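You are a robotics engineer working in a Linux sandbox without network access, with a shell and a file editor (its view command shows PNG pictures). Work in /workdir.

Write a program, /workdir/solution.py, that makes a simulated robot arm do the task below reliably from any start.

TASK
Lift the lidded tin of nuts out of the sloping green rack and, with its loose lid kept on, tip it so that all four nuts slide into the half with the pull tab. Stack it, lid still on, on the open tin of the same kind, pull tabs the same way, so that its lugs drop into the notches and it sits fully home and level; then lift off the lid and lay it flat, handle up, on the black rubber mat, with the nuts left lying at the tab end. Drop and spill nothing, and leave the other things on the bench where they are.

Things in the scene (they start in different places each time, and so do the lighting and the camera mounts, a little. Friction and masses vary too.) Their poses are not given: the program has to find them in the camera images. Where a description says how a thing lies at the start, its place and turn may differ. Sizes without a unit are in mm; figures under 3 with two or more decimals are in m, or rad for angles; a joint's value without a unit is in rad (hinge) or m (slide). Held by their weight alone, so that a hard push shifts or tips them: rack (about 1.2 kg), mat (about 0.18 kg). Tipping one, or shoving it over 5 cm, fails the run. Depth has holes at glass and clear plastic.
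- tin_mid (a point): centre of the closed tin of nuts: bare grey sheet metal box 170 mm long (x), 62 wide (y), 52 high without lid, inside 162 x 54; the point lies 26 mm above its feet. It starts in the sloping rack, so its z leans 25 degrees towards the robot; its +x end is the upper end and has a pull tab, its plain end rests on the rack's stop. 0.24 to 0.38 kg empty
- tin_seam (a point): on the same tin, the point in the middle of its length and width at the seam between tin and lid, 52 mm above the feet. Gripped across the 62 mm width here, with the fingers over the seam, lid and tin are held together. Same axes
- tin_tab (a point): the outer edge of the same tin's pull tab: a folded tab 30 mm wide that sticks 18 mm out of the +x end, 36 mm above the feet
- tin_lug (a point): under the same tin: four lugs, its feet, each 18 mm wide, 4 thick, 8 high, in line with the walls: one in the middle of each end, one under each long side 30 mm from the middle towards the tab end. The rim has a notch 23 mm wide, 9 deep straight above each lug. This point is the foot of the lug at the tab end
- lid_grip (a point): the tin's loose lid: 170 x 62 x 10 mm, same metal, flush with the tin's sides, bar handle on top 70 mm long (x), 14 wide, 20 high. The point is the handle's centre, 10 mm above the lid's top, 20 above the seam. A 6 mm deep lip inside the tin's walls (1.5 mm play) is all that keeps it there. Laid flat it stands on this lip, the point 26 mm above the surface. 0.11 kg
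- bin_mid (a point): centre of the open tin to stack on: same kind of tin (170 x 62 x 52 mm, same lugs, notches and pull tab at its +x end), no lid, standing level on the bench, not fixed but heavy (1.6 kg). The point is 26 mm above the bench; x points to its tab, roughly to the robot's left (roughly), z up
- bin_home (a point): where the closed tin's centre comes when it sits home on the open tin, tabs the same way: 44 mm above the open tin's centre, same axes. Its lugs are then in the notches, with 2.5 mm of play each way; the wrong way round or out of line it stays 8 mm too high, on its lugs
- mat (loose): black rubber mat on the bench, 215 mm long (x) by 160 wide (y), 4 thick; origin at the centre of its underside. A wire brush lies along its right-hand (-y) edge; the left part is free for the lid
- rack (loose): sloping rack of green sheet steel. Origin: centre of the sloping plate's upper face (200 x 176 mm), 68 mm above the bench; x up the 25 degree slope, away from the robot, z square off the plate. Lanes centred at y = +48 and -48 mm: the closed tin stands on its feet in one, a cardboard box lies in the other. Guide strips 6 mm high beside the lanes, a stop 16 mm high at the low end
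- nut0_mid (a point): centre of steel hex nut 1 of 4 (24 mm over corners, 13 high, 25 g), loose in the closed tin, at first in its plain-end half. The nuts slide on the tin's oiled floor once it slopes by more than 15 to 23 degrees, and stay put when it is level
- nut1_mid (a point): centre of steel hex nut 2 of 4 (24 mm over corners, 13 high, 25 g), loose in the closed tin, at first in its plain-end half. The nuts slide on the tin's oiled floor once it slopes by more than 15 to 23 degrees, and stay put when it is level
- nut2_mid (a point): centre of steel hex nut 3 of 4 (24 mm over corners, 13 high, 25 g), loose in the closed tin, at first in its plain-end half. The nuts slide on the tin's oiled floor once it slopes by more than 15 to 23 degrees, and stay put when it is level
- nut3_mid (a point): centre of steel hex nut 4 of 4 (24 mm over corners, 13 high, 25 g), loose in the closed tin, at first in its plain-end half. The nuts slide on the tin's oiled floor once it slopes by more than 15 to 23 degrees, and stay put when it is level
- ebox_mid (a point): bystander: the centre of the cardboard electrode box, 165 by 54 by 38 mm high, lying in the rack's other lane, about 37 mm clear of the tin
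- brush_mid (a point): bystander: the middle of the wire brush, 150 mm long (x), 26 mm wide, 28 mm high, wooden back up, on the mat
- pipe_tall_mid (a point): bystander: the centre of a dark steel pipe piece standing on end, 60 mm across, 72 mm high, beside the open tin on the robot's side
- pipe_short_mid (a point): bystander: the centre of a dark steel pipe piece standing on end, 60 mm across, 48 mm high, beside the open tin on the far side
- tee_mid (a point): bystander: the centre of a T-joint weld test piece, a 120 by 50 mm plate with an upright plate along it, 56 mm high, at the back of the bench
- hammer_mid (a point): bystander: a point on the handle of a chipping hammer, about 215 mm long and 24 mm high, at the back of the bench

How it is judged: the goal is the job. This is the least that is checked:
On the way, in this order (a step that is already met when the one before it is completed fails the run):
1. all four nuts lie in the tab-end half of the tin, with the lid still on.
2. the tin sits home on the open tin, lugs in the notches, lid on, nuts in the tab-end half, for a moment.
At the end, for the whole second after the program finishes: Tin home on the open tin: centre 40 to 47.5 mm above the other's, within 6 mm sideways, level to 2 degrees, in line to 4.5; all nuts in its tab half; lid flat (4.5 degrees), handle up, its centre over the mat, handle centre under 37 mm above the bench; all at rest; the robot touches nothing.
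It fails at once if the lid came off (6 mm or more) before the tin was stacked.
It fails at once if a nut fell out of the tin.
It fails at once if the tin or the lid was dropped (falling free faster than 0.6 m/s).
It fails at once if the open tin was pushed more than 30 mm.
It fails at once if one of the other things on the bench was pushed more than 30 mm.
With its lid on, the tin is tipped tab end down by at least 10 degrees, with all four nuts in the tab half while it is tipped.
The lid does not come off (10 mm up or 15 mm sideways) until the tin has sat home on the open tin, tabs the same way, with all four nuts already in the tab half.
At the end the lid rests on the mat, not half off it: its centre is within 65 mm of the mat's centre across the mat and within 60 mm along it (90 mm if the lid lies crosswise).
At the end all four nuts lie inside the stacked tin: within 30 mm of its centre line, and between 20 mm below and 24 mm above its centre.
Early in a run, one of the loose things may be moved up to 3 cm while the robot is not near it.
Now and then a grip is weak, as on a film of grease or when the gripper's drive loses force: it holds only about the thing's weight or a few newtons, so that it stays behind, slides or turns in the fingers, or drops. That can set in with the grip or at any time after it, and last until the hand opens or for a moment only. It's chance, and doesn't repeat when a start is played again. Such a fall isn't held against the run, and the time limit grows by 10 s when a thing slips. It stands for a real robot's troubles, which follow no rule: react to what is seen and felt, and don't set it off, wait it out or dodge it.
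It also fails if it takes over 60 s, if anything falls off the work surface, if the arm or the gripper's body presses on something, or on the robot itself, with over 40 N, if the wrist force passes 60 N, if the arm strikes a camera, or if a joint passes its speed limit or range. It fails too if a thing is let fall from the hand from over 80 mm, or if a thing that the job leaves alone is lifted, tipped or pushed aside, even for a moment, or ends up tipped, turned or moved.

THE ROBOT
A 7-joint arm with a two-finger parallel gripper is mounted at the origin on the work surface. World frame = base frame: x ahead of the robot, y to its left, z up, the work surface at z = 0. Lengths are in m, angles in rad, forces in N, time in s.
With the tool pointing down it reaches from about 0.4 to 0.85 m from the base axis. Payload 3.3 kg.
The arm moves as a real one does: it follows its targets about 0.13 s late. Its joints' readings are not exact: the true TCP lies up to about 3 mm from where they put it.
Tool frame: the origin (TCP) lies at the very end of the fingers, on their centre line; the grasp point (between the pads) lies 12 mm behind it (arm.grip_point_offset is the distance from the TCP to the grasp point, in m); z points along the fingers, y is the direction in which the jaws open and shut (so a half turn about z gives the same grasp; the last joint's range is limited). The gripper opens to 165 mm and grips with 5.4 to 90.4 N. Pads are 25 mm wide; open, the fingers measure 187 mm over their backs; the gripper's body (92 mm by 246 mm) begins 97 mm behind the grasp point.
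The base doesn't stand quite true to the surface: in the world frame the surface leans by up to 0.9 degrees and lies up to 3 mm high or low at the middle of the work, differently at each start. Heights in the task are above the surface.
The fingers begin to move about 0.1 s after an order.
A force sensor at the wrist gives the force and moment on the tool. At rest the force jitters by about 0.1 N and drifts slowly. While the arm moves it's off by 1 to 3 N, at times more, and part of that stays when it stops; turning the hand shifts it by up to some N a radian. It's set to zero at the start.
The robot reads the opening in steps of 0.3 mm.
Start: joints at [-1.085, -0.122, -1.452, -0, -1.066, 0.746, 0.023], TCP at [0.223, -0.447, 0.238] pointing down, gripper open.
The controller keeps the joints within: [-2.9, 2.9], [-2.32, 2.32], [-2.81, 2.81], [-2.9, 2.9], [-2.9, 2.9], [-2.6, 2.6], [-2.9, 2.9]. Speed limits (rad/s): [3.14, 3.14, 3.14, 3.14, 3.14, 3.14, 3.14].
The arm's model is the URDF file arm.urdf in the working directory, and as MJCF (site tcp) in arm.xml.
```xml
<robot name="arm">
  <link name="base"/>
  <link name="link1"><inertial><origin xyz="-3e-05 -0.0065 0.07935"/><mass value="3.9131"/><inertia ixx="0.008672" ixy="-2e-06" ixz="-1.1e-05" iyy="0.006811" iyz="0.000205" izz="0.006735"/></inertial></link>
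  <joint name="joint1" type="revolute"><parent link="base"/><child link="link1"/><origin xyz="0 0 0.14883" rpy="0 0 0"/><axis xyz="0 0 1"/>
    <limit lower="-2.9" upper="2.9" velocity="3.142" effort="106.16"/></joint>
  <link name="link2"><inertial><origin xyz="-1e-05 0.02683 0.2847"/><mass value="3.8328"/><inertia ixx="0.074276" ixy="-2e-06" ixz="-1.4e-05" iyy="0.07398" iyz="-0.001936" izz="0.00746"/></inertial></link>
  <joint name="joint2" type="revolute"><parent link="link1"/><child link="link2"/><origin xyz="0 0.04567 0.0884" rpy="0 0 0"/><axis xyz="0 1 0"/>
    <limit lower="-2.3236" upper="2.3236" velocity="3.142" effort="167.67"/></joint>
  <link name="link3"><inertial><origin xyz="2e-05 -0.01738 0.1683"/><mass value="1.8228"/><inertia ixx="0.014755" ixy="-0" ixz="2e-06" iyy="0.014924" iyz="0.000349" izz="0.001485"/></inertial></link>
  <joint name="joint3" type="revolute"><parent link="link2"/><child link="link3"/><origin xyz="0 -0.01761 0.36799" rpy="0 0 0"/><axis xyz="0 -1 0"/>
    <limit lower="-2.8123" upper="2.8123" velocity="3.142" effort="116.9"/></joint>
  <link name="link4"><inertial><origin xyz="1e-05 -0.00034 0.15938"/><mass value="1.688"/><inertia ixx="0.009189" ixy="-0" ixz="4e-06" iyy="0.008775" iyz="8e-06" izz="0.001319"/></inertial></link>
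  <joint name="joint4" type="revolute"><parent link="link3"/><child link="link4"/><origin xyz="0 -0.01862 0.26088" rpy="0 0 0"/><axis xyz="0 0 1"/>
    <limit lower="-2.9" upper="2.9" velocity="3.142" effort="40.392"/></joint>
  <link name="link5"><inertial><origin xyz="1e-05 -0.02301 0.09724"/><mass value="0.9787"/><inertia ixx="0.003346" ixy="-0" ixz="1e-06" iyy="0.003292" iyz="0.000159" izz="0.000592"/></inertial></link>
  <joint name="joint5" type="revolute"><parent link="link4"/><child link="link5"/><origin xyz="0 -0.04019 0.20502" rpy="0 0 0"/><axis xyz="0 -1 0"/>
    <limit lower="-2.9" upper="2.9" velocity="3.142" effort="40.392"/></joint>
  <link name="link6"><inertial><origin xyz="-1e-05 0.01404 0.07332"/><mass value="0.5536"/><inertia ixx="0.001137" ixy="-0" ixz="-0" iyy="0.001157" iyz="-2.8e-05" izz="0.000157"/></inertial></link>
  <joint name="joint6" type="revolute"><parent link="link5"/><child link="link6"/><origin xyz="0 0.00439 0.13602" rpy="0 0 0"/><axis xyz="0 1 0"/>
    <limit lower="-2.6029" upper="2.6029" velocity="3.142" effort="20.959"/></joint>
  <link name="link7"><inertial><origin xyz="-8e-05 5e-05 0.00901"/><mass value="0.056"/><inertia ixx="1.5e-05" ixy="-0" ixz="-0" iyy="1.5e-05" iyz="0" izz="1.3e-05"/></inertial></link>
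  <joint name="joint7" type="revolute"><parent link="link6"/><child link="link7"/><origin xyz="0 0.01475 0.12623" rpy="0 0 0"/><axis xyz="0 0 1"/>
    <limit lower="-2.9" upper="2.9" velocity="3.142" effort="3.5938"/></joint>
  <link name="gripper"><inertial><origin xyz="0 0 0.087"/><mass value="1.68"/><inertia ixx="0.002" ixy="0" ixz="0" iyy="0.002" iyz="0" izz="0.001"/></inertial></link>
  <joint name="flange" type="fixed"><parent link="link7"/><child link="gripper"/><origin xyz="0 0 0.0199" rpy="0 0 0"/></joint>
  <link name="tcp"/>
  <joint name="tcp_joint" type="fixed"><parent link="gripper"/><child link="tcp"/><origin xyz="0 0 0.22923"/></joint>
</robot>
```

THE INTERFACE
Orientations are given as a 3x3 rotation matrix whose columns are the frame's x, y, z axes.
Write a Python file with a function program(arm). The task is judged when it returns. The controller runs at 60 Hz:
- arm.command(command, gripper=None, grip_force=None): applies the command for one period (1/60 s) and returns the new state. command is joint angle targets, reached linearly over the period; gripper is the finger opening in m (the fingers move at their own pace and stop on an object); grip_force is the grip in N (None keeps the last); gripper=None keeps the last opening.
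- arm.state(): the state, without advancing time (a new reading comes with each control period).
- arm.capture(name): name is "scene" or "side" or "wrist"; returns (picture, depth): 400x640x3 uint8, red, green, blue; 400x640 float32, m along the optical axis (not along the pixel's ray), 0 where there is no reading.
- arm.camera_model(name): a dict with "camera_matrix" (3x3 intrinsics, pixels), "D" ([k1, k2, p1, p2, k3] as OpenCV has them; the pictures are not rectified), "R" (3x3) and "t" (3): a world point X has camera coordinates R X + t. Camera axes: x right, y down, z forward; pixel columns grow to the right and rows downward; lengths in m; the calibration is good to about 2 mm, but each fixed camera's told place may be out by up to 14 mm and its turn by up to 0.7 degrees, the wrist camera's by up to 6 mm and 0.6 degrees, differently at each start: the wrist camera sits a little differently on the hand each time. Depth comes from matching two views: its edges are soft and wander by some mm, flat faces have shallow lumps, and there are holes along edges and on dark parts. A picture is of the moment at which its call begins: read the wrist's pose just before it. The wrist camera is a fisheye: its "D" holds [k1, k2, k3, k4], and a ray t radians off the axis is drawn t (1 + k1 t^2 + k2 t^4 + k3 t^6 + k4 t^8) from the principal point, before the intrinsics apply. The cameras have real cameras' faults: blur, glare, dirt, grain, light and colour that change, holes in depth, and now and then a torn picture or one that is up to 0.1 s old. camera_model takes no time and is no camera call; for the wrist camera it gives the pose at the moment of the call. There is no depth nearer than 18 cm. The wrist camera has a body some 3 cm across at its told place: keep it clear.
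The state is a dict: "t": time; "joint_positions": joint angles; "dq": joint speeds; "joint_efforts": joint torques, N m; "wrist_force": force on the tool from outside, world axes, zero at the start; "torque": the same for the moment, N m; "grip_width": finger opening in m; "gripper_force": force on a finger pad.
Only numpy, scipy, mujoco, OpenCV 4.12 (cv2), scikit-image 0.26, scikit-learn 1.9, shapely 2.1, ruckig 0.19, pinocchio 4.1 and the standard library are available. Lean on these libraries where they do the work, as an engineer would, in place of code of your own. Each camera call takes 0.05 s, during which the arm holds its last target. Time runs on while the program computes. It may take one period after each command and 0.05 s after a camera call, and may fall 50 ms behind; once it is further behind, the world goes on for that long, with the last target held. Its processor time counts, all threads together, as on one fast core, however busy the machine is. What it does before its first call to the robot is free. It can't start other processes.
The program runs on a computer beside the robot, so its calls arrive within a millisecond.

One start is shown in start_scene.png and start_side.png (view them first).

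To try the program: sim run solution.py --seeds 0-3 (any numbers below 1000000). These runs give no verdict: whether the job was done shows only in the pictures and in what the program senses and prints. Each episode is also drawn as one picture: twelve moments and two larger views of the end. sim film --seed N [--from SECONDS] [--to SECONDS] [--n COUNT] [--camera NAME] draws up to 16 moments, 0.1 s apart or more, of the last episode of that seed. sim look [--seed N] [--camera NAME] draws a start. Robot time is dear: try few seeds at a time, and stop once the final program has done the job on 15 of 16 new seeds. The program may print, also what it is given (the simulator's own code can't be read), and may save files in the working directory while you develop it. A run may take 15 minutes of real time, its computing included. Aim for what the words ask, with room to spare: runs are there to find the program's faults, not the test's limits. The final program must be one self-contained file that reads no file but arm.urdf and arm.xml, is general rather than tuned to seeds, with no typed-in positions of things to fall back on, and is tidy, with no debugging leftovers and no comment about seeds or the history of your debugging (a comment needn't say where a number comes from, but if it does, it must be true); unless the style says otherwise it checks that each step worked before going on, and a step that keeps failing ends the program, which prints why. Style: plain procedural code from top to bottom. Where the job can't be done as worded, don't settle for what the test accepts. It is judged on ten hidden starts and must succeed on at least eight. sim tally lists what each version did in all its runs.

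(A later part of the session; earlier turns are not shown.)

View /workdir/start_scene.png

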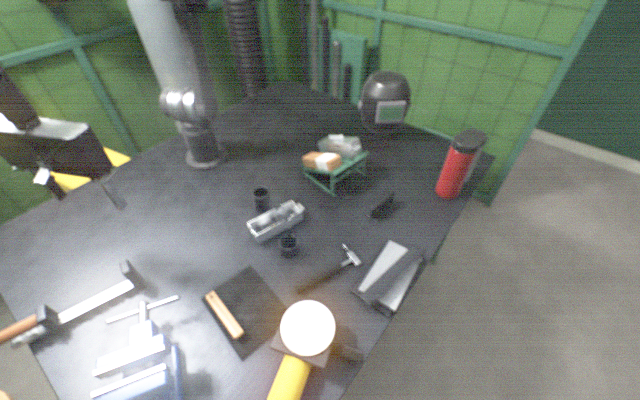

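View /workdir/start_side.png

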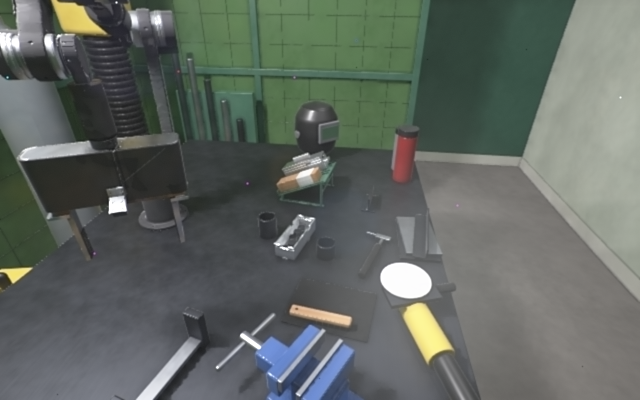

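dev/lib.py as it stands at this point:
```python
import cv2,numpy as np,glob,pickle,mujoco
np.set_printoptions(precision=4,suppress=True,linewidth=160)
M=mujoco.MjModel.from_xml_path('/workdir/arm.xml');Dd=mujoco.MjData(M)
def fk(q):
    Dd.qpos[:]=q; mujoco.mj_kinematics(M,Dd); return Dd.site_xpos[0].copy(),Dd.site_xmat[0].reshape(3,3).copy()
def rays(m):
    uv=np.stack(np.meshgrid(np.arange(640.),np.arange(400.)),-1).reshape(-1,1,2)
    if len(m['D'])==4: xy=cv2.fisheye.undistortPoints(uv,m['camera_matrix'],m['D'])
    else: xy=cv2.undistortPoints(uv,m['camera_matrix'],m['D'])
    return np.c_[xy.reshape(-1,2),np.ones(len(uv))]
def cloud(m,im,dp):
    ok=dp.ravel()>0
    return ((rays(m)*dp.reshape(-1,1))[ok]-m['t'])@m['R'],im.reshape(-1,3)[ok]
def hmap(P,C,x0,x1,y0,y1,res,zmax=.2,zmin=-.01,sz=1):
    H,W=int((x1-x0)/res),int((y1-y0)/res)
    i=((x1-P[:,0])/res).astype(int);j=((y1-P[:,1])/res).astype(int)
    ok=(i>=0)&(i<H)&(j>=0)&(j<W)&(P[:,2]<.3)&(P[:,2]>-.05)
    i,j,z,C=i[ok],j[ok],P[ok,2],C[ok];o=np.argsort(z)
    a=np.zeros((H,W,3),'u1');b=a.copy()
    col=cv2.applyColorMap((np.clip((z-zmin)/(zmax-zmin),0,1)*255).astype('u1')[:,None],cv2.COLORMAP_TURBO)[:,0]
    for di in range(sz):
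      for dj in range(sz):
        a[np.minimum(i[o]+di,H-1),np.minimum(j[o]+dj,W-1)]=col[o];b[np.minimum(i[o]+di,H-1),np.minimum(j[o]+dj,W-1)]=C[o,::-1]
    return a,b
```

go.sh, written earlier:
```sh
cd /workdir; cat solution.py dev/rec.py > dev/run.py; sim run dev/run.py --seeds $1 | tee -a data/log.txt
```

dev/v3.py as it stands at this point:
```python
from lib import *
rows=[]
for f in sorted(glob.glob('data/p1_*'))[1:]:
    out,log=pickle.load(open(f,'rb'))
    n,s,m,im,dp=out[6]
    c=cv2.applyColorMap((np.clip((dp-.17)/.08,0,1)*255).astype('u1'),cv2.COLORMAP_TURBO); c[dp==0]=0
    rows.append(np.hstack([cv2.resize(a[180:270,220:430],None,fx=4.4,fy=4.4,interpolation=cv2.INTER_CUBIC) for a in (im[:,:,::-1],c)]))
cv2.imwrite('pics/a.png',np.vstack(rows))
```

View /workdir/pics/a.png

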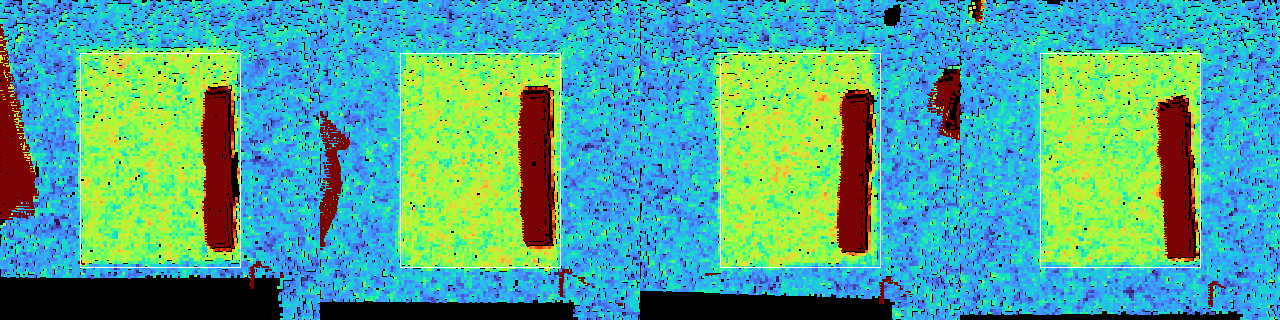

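```bash
cd /workdir; bash dev/go.sh 0-1
```

```text
seed 0: ran (40.6 s, 0.18 s of it while the program computed)
  peaks (forces smoothed over 0.04 s; joint_speed as a share of its limit): {'wrist_N': 6.98, 'joint_speed': 0.78}
  printed:
    closed tin [0.5  0.08] 0.0 0.9384615384615385
    open tin [ 0.552 -0.24 ] 2.2689280275926285 0.8620689655172413
    mat [0.472 0.38 ] -0.20943951023931956 0.8733333333333333
    calib [-4.476  1.111] [-0.158  0.469]
    6.8 base (array([ 554.3, -231.4,   50.5]), array([130.47,   0.03,  -0.2 ]))
    8.8 tin (array([506. ,  78.1, 120.9]), array([  0.63, -25.45,   0.19]))
    11.4 width 0.061680000000000006 [-0.468 -0.028  0.101]
    in hand [-1.03   0.53   0.631] [-0.374  0.054  0.295]
    12.7 lifted [ 0.137  0.395 -4.951]
    in hand [-0.724  0.144  0.832] [-0.895  0.126  0.263]
    15.2 base again (array([-0.7,  1.3,  1.5]), array([-0.36,  0.01, -0.02]))
    in hand [-1.318  0.668  0.653] [-0.788  0.199  0.218]
    18.9 base again (array([-1.3,  1.3,  1.5]), array([-0.34, -0.02, -0.06]))
    19.2 moment [0.012 0.108 0.004]
    25.0 touch (array([-0. ,  0.1, -0.6]), array([-0.02,  0.01,  0.  ]))
    28.1 stacked (array([-0.4, -0.6, -0.3]), array([ 0.77, -0.01, -0.18]))
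    30.3 width 0.069647 [-0.158  0.244  1.127]
    34.7 mat [0.468 0.38 ] -0.1396101551365198 0.6266666666666666
    36.8 touch (array([-0.1, -0.1,  4.2]), array([-0.03,  0.01, -0.02]))
    39.2 laid (array([ 1.3, -0.8,  4.2]), array([ 0.03, -0.14,  0.47]))
    /workdir/data/r_694940211.pkl t=39.2
seed 1: ran (38.29 s, 0.19 s of it while the program computed)
  peaks (forces smoothed over 0.04 s; joint_speed as a share of its limit): {'wrist_N': 7.64, 'joint_speed': 0.77}
  printed:
    closed tin [ 0.408 -0.216] 0.4886921905584123 0.9115384615384615
    open tin [ 0.652 -0.036] 1.4311699866353502 0.9109195402298851
    mat [0.444 0.34 ] 0.0 0.8933333333333333
    calib [-4.224 -4.72 ] [-0.213  0.121]
    6.8 base (array([652.7, -37.5,  47.1]), array([84.32,  0.38,  0.36]))
    8.4 tin (array([ 414.5, -215.6,  118. ]), array([ 23.13, -24.24,  -0.13]))
    11.0 width 0.061680000000000006 [-3.669 -0.511  2.28 ]
    in hand [ 0.37  -0.567 -0.344] [0.859 0.235 0.53 ]
    12.3 lifted [-0.367 -0.093 -5.561]
    in hand [ 0.708  0.113 -0.446] [0.357 0.116 0.474]
    15.2 base again (array([-1.1, -1.1,  1.6]), array([ 0.29, -0.04, -0.06]))
    in hand [ 0.144  0.355 -0.507] [0.255 0.26  0.406]
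    18.9 base again (array([-0.8, -1.2,  1.6]), array([ 0.18, -0.04, -0.04]))
    19.2 moment [-0.003  0.112  0.001]
    23.7 touch (array([ 0.1, -0.3,  0.5]), array([-0.05, -0.  , -0.01]))
    26.8 stacked (array([-1.8, -2.2,  0.8]), array([-0.24,  0.03, -0.02]))
    29.0 width 0.069647 [-0.147  0.039  0.461]
    32.4 mat [0.448 0.332] -0.03490658221747127 0.7333333333333334
    34.5 touch (array([ 0. , -0.1,  3.9]), array([-0.  ,  0.02, -0.03]))
    36.9 laid (array([ 1.3, -0.2,  3.2]), array([-0.65,  0.06,  0.14]))
    /workdir/data/r_690787155.pkl t=36.9
seed 0 drawn, picture: /workdir/pics/film_12_0.png
seed 1 drawn, picture: /workdir/pics/film_12_1.png
2 run
```

View /workdir/pics/film_12_0.png

```bash
cd /workdir; cat > dev/v5.py <<'E'
from lib import *
import sys
log,shots=pickle.load(open(sys.argv[1],'rb'))
seen=[];last=-9
for n,s,m,im,dp in shots:
    if s['t']-last>.3:
        c=cv2.applyColorMap((np.clip((dp-.17)/.3,0,1)*255).astype('u1'),cv2.COLORMAP_TURBO); c[dp==0]=0
        a=np.vstack([im[40:270,170:470,::-1],c[40:270,170:470]]).copy();cv2.putText(a,'%.1f'%s['t'],(5,20),0,.7,(0,0,255),2);seen.append(a)
    last=s['t']
while len(seen)%6: seen.append(seen[0]*0)
cv2.imwrite('pics/a.png',np.vstack([np.hstack(seen[i:i+6]) for i in range(0,len(seen),6)]))
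E
cat > dev/sig.py <<'E'
from lib import *
import sys
log,shots=pickle.load(open(sys.argv[1],'rb'));a,b,k=float(sys.argv[2]),float(sys.argv[3]),int(sys.argv[4])
np.set_printoptions(precision=2,suppress=True,floatmode='fixed')
for q,kw,s in log[::k]:
    if a<s['t']<b:print('%.2f z %.1f/%.1f w %.1f g %.1f'%(s['t'],fk(q)[0][2]*1e3,fk(s['joint_positions'])[0][2]*1e3,s['grip_width']*1e3,s['gripper_force']),s['wrist_force'],s['torque'])
E
python3 dev/v5.py data/r_694940211.pkl; python3 dev/sig.py data/r_694940211.pkl 10.5 12.2 4;  python3 dev/sig.py data/r_694940211.pkl 23.3 25.8 4; python3 dev/sig.py data/r_694940211.pkl 36.2 37.3 3
```

View /workdir/pics/a.png

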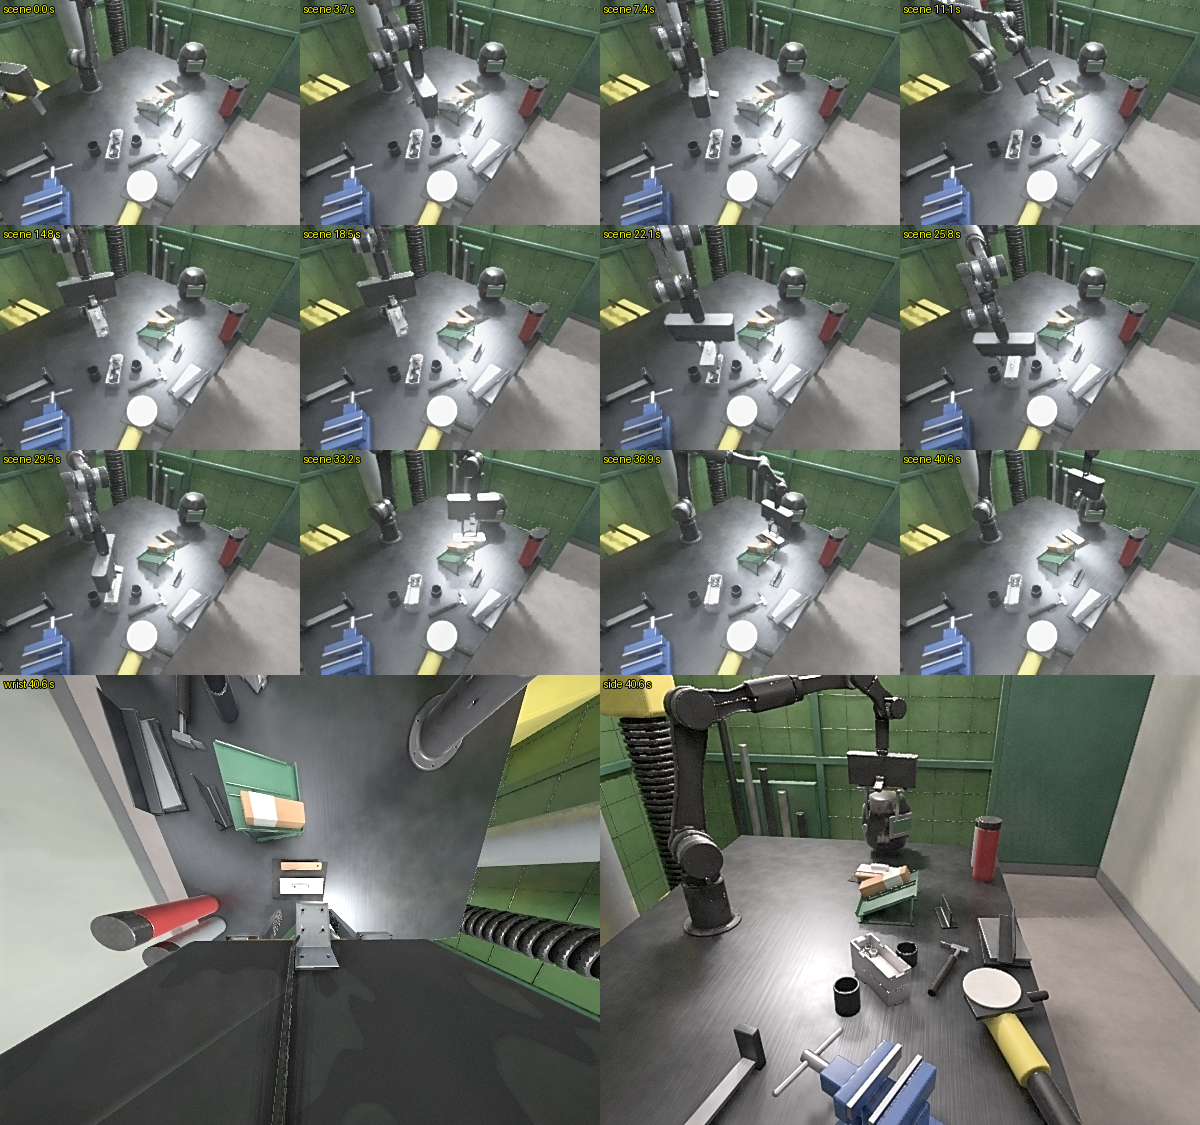

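```text
10.57 z 100.1/101.2 w 92.0 g 0.0 [-2.45 -1.25 -1.51] [-0.02  0.96 -0.03]
10.63 z 100.1/100.9 w 92.0 g 0.0 [-1.93 -1.73 -1.11] [-0.05  0.93 -0.06]
10.70 z 100.1/100.7 w 92.0 g 0.0 [-1.97 -1.06 -0.87] [-0.02  0.94 -0.03]
10.77 z 100.1/100.7 w 92.0 g 0.0 [-2.71 -1.02 -0.87] [-0.02  0.95 -0.03]
10.83 z 100.1/100.6 w 92.0 g 0.0 [-2.61 -1.10 -1.07] [-0.03  0.94 -0.03]
10.90 z 100.1/100.4 w 92.0 g 0.0 [-2.31 -0.94 -1.00] [-0.02  0.96 -0.02]
10.97 z 100.1/100.3 w 88.9 g 0.0 [-2.40 -0.76 -1.25] [-0.04  0.95 -0.03]
11.03 z 100.1/100.3 w 75.6 g 0.0 [-2.39 -1.08 -1.24] [-0.03  0.94 -0.03]
11.10 z 100.1/100.2 w 61.7 g 70.0 [-1.65 -4.76 -2.12] [-0.67  0.79 -0.45]
11.17 z 100.1/100.2 w 61.7 g 70.0 [-3.18 -1.23 -0.64] [-0.13  0.92 -0.10]
11.23 z 100.1/100.2 w 61.7 g 70.0 [-2.90 -1.03 -0.86] [-0.11  0.93 -0.08]
11.30 z 100.1/100.2 w 61.7 g 70.0 [-2.94 -1.18 -0.77] [-0.09  0.93 -0.09]
11.37 z 100.1/100.1 w 61.7 g 70.0 [-3.09 -1.14 -0.78] [-0.10  0.94 -0.08]
11.43 z 100.2/100.2 w 61.7 g 70.0 [-2.95 -0.97 -0.79] [-0.11  0.93 -0.09]
11.50 z 101.3/100.2 w 61.7 g 70.0 [-3.04 -1.07 -0.88] [-0.11  0.94 -0.09]
11.57 z 103.5/100.2 w 61.7 g 70.0 [-1.18 -0.83 -0.90] [-0.04  0.58 -0.05]
11.63 z 106.9/100.4 w 61.7 g 70.0 [ 2.97  0.12 -4.11] [ 0.37  0.03 -0.06]
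11.70 z 110.9/101.2 w 61.7 g 70.0 [ 1.29 -0.78 -5.29] [ 0.17  0.49 -0.08]
11.77 z 115.2/103.2 w 61.7 g 70.0 [-0.37 -1.36 -6.11] [ 0.06  0.87 -0.09]
11.83 z 118.9/107.0 w 61.7 g 70.0 [-2.19 -1.43 -5.92] [-0.00  1.34 -0.03]
11.90 z 121.7/111.0 w 61.7 g 70.0 [-2.20 -1.51 -6.20] [-0.02  1.57 -0.02]
11.97 z 123.4/115.4 w 61.7 g 70.0 [-2.43 -1.35 -6.26] [-0.03  1.53 -0.02]
12.03 z 123.9/119.3 w 61.7 g 70.0 [-2.62 -1.74 -5.88] [-0.03  1.46 -0.02]
12.10 z 123.9/121.7 w 61.7 g 70.0 [-2.37 -1.00 -5.50] [-0.02  1.47 -0.04]
12.17 z 123.9/122.7 w 61.7 g 70.0 [-2.15 -0.95 -5.98] [-0.02  1.46 -0.03]
23.31 z 94.0/94.0 w 61.7 g 70.0 [-0.76 -5.09 -5.04] [-0.54 -0.30 -0.03]
23.38 z 94.0/93.8 w 61.7 g 70.0 [-0.64 -5.13 -5.04] [-0.54 -0.27 -0.01]
23.44 z 94.0/93.8 w 61.7 g 70.0 [-0.78 -5.04 -5.08] [-0.54 -0.27 -0.02]
23.51 z 94.0/93.8 w 61.7 g 70.0 [-0.65 -5.09 -4.94] [-0.53 -0.26 -0.03]
23.57 z 93.8/93.9 w 61.7 g 70.0 [-0.53 -5.27 -4.93] [-0.56 -0.27 -0.02]
23.64 z 93.0/93.9 w 61.7 g 70.0 [-0.73 -5.36 -4.81] [-0.54 -0.27 -0.02]
23.71 z 92.2/93.5 w 61.7 g 70.0 [-0.97 -5.61 -4.56] [-0.55 -0.28 -0.03]
23.77 z 91.4/92.9 w 61.7 g 70.0 [-0.57 -5.22 -4.60] [-0.54 -0.26 -0.03]
23.84 z 90.6/92.1 w 61.7 g 70.0 [-0.20 -5.44 -4.86] [-0.55 -0.27 -0.04]
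23.91 z 89.8/91.4 w 61.7 g 70.0 [-0.30 -5.67 -5.11] [-0.53 -0.27 -0.01]
23.98 z 89.0/90.7 w 61.7 g 70.0 [-0.44 -5.70 -5.29] [-0.55 -0.26 -0.02]
24.04 z 88.2/89.9 w 61.7 g 70.0 [-0.63 -5.23 -5.39] [-0.55 -0.28 -0.03]
24.11 z 87.4/89.3 w 61.7 g 70.0 [-0.17 -5.18 -5.12] [-0.56 -0.26 -0.03]
24.18 z 86.6/88.6 w 61.7 g 70.0 [-0.30 -5.51 -4.96] [-0.55 -0.27 -0.01]
24.24 z 85.8/87.9 w 61.7 g 70.0 [ 0.36 -5.65 -4.84] [-0.54 -0.28 -0.03]
24.31 z 85.0/87.2 w 61.7 g 70.0 [-0.19 -5.91 -4.91] [-0.55 -0.29 -0.02]
24.38 z 84.2/86.5 w 61.7 g 70.0 [-0.32 -5.58 -4.73] [-0.55 -0.28 -0.02]
24.44 z 83.4/85.8 w 61.7 g 70.0 [-0.75 -6.03 -4.56] [-0.56 -0.27 -0.02]
24.51 z 82.6/85.1 w 61.7 g 70.0 [-0.81 -5.83 -4.67] [-0.53 -0.27 -0.03]
24.57 z 81.8/84.3 w 61.7 g 70.0 [-0.31 -5.29 -4.62] [-0.54 -0.28 -0.02]
24.64 z 81.0/83.3 w 61.7 g 70.0 [-0.61 -5.02 -4.70] [-0.53 -0.27 -0.03]
24.71 z 80.2/82.3 w 61.7 g 70.0 [-1.13 -5.45 -4.86] [-0.53 -0.27 -0.03]
24.77 z 79.4/81.3 w 61.7 g 70.0 [-1.12 -5.35 -4.85] [-0.54 -0.28 -0.01]
24.84 z 78.6/80.4 w 61.7 g 70.0 [-0.09 -5.34 -5.08] [-0.55 -0.27 -0.03]
24.91 z 77.8/79.5 w 61.7 g 70.0 [-0.77 -5.21 -3.68] [-0.51 -0.22 -0.04]
24.98 z 77.0/79.4 w 61.7 g 70.0 [-1.21 -5.00  1.99] [-0.38  0.12  0.01]
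25.04 z 79.4/79.3 w 61.7 g 70.0 [-1.21 -5.19  5.16] [-0.35  0.24  0.01]
25.11 z 79.4/79.3 w 61.7 g 70.0 [-1.29 -5.06  4.72] [-0.37  0.22  0.01]
25.18 z 79.4/79.1 w 64.8 g 0.0 [ 0.31 -6.05 -0.89] [-0.42 -0.24 -0.03]
25.24 z 79.4/79.1 w 78.1 g 0.0 [-0.28 -5.80  0.07] [-0.36 -0.16 -0.02]
25.31 z 79.4/79.0 w 93.0 g 0.0 [-0.87 -5.45 -0.00] [-0.37 -0.12 -0.04]
25.38 z 79.4/78.9 w 98.4 g 0.0 [-0.77 -5.59 -0.59] [-0.39 -0.15 -0.03]
25.44 z 79.4/78.9 w 99.5 g 0.0 [-0.56 -5.55 -0.69] [-0.39 -0.15 -0.03]
25.51 z 79.4/78.9 w 100.0 g 0.0 [-0.42 -5.70 -0.25] [-0.37 -0.13 -0.03]
25.57 z 79.4/78.8 w 100.0 g 0.0 [-0.56 -5.51 -0.20] [-0.39 -0.15 -0.03]
25.64 z 80.2/78.8 w 100.0 g 0.0 [-0.59 -5.44 -0.42] [-0.38 -0.16 -0.04]
25.71 z 85.0/79.1 w 100.0 g 0.0 [-0.98 -5.56 -0.99] [-0.39 -0.15 -0.01]
25.77 z 95.1/81.4 w 100.0 g 0.0 [-0.97 -5.11 -1.39] [-0.39 -0.16 -0.03]
36.23 z 32.5/33.4 w 69.6 g 40.0 [ 1.82 -0.54 -0.84] [ 0.00 -0.09 -0.00]
36.27 z 32.5/33.3 w 69.6 g 40.0 [ 1.74 -0.48 -0.75] [-0.01 -0.07 -0.01]
36.33 z 32.3/33.1 w 69.6 g 40.0 [ 1.71 -0.63 -1.03] [-0.00 -0.07 -0.00]
36.38 z 31.7/32.9 w 69.6 g 40.0 [ 1.46 -0.68 -0.73] [-0.01 -0.06 -0.00]
36.42 z 31.1/32.6 w 69.6 g 40.0 [ 1.18 -0.45 -0.98] [-0.01 -0.06  0.01]
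36.48 z 30.5/32.1 w 69.6 g 40.0 [ 1.82 -0.37 -0.94] [ 0.01 -0.07 -0.01]
36.52 z 29.9/31.5 w 69.6 g 40.0 [ 2.03 -0.73 -1.06] [ 0.00 -0.07 -0.01]
36.58 z 29.3/30.8 w 69.6 g 40.0 [ 1.55 -0.35 -0.96] [-0.00 -0.06 -0.00]
36.62 z 28.7/30.2 w 69.6 g 40.0 [ 1.12 -0.47 -1.24] [-0.00 -0.06 -0.02]
36.67 z 28.1/29.6 w 69.6 g 40.0 [ 1.51 -0.63 -1.18] [-0.02 -0.05  0.00]
36.73 z 27.5/28.9 w 69.6 g 40.0 [ 1.28 -0.60 -1.24] [ 0.00 -0.06 -0.00]
36.77 z 26.9/28.8 w 69.6 g 40.0 [ 0.61 -0.59  2.26] [-0.02 -0.10 -0.02]
36.83 z 28.3/28.7 w 69.6 g 40.0 [ 0.45 -0.79  4.31] [-0.05 -0.19  0.00]
36.88 z 28.8/28.8 w 69.6 g 40.0 [ 0.29 -0.92  4.16] [-0.04 -0.22 -0.01]
36.92 z 28.8/28.7 w 69.6 g 40.0 [ 0.50 -0.79  4.27] [-0.05 -0.19 -0.01]
36.98 z 28.8/28.5 w 72.7 g 0.0 [ 1.39 -0.49 -0.31] [-0.01 -0.04 -0.01]
37.02 z 28.8/28.4 w 82.2 g 0.0 [ 1.55 -0.62 -0.06] [-0.01 -0.05  0.00]
37.08 z 28.8/28.3 w 93.0 g 0.0 [ 1.36 -1.12 -0.10] [-0.01 -0.08  0.00]
37.12 z 28.8/28.3 w 97.7 g 0.0 [ 1.32 -0.84  0.59] [-0.01 -0.05  0.00]
37.17 z 28.8/28.3 w 99.2 g 0.0 [ 1.28 -1.00 -0.01] [-0.03 -0.05  0.00]
37.23 z 28.8/28.3 w 99.7 g 0.0 [ 1.68 -0.98  0.19] [-0.01 -0.08  0.01]
37.27 z 28.8/28.2 w 100.0 g 0.0 [ 1.48 -0.99  0.17] [-0.02 -0.06 -0.00]
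```

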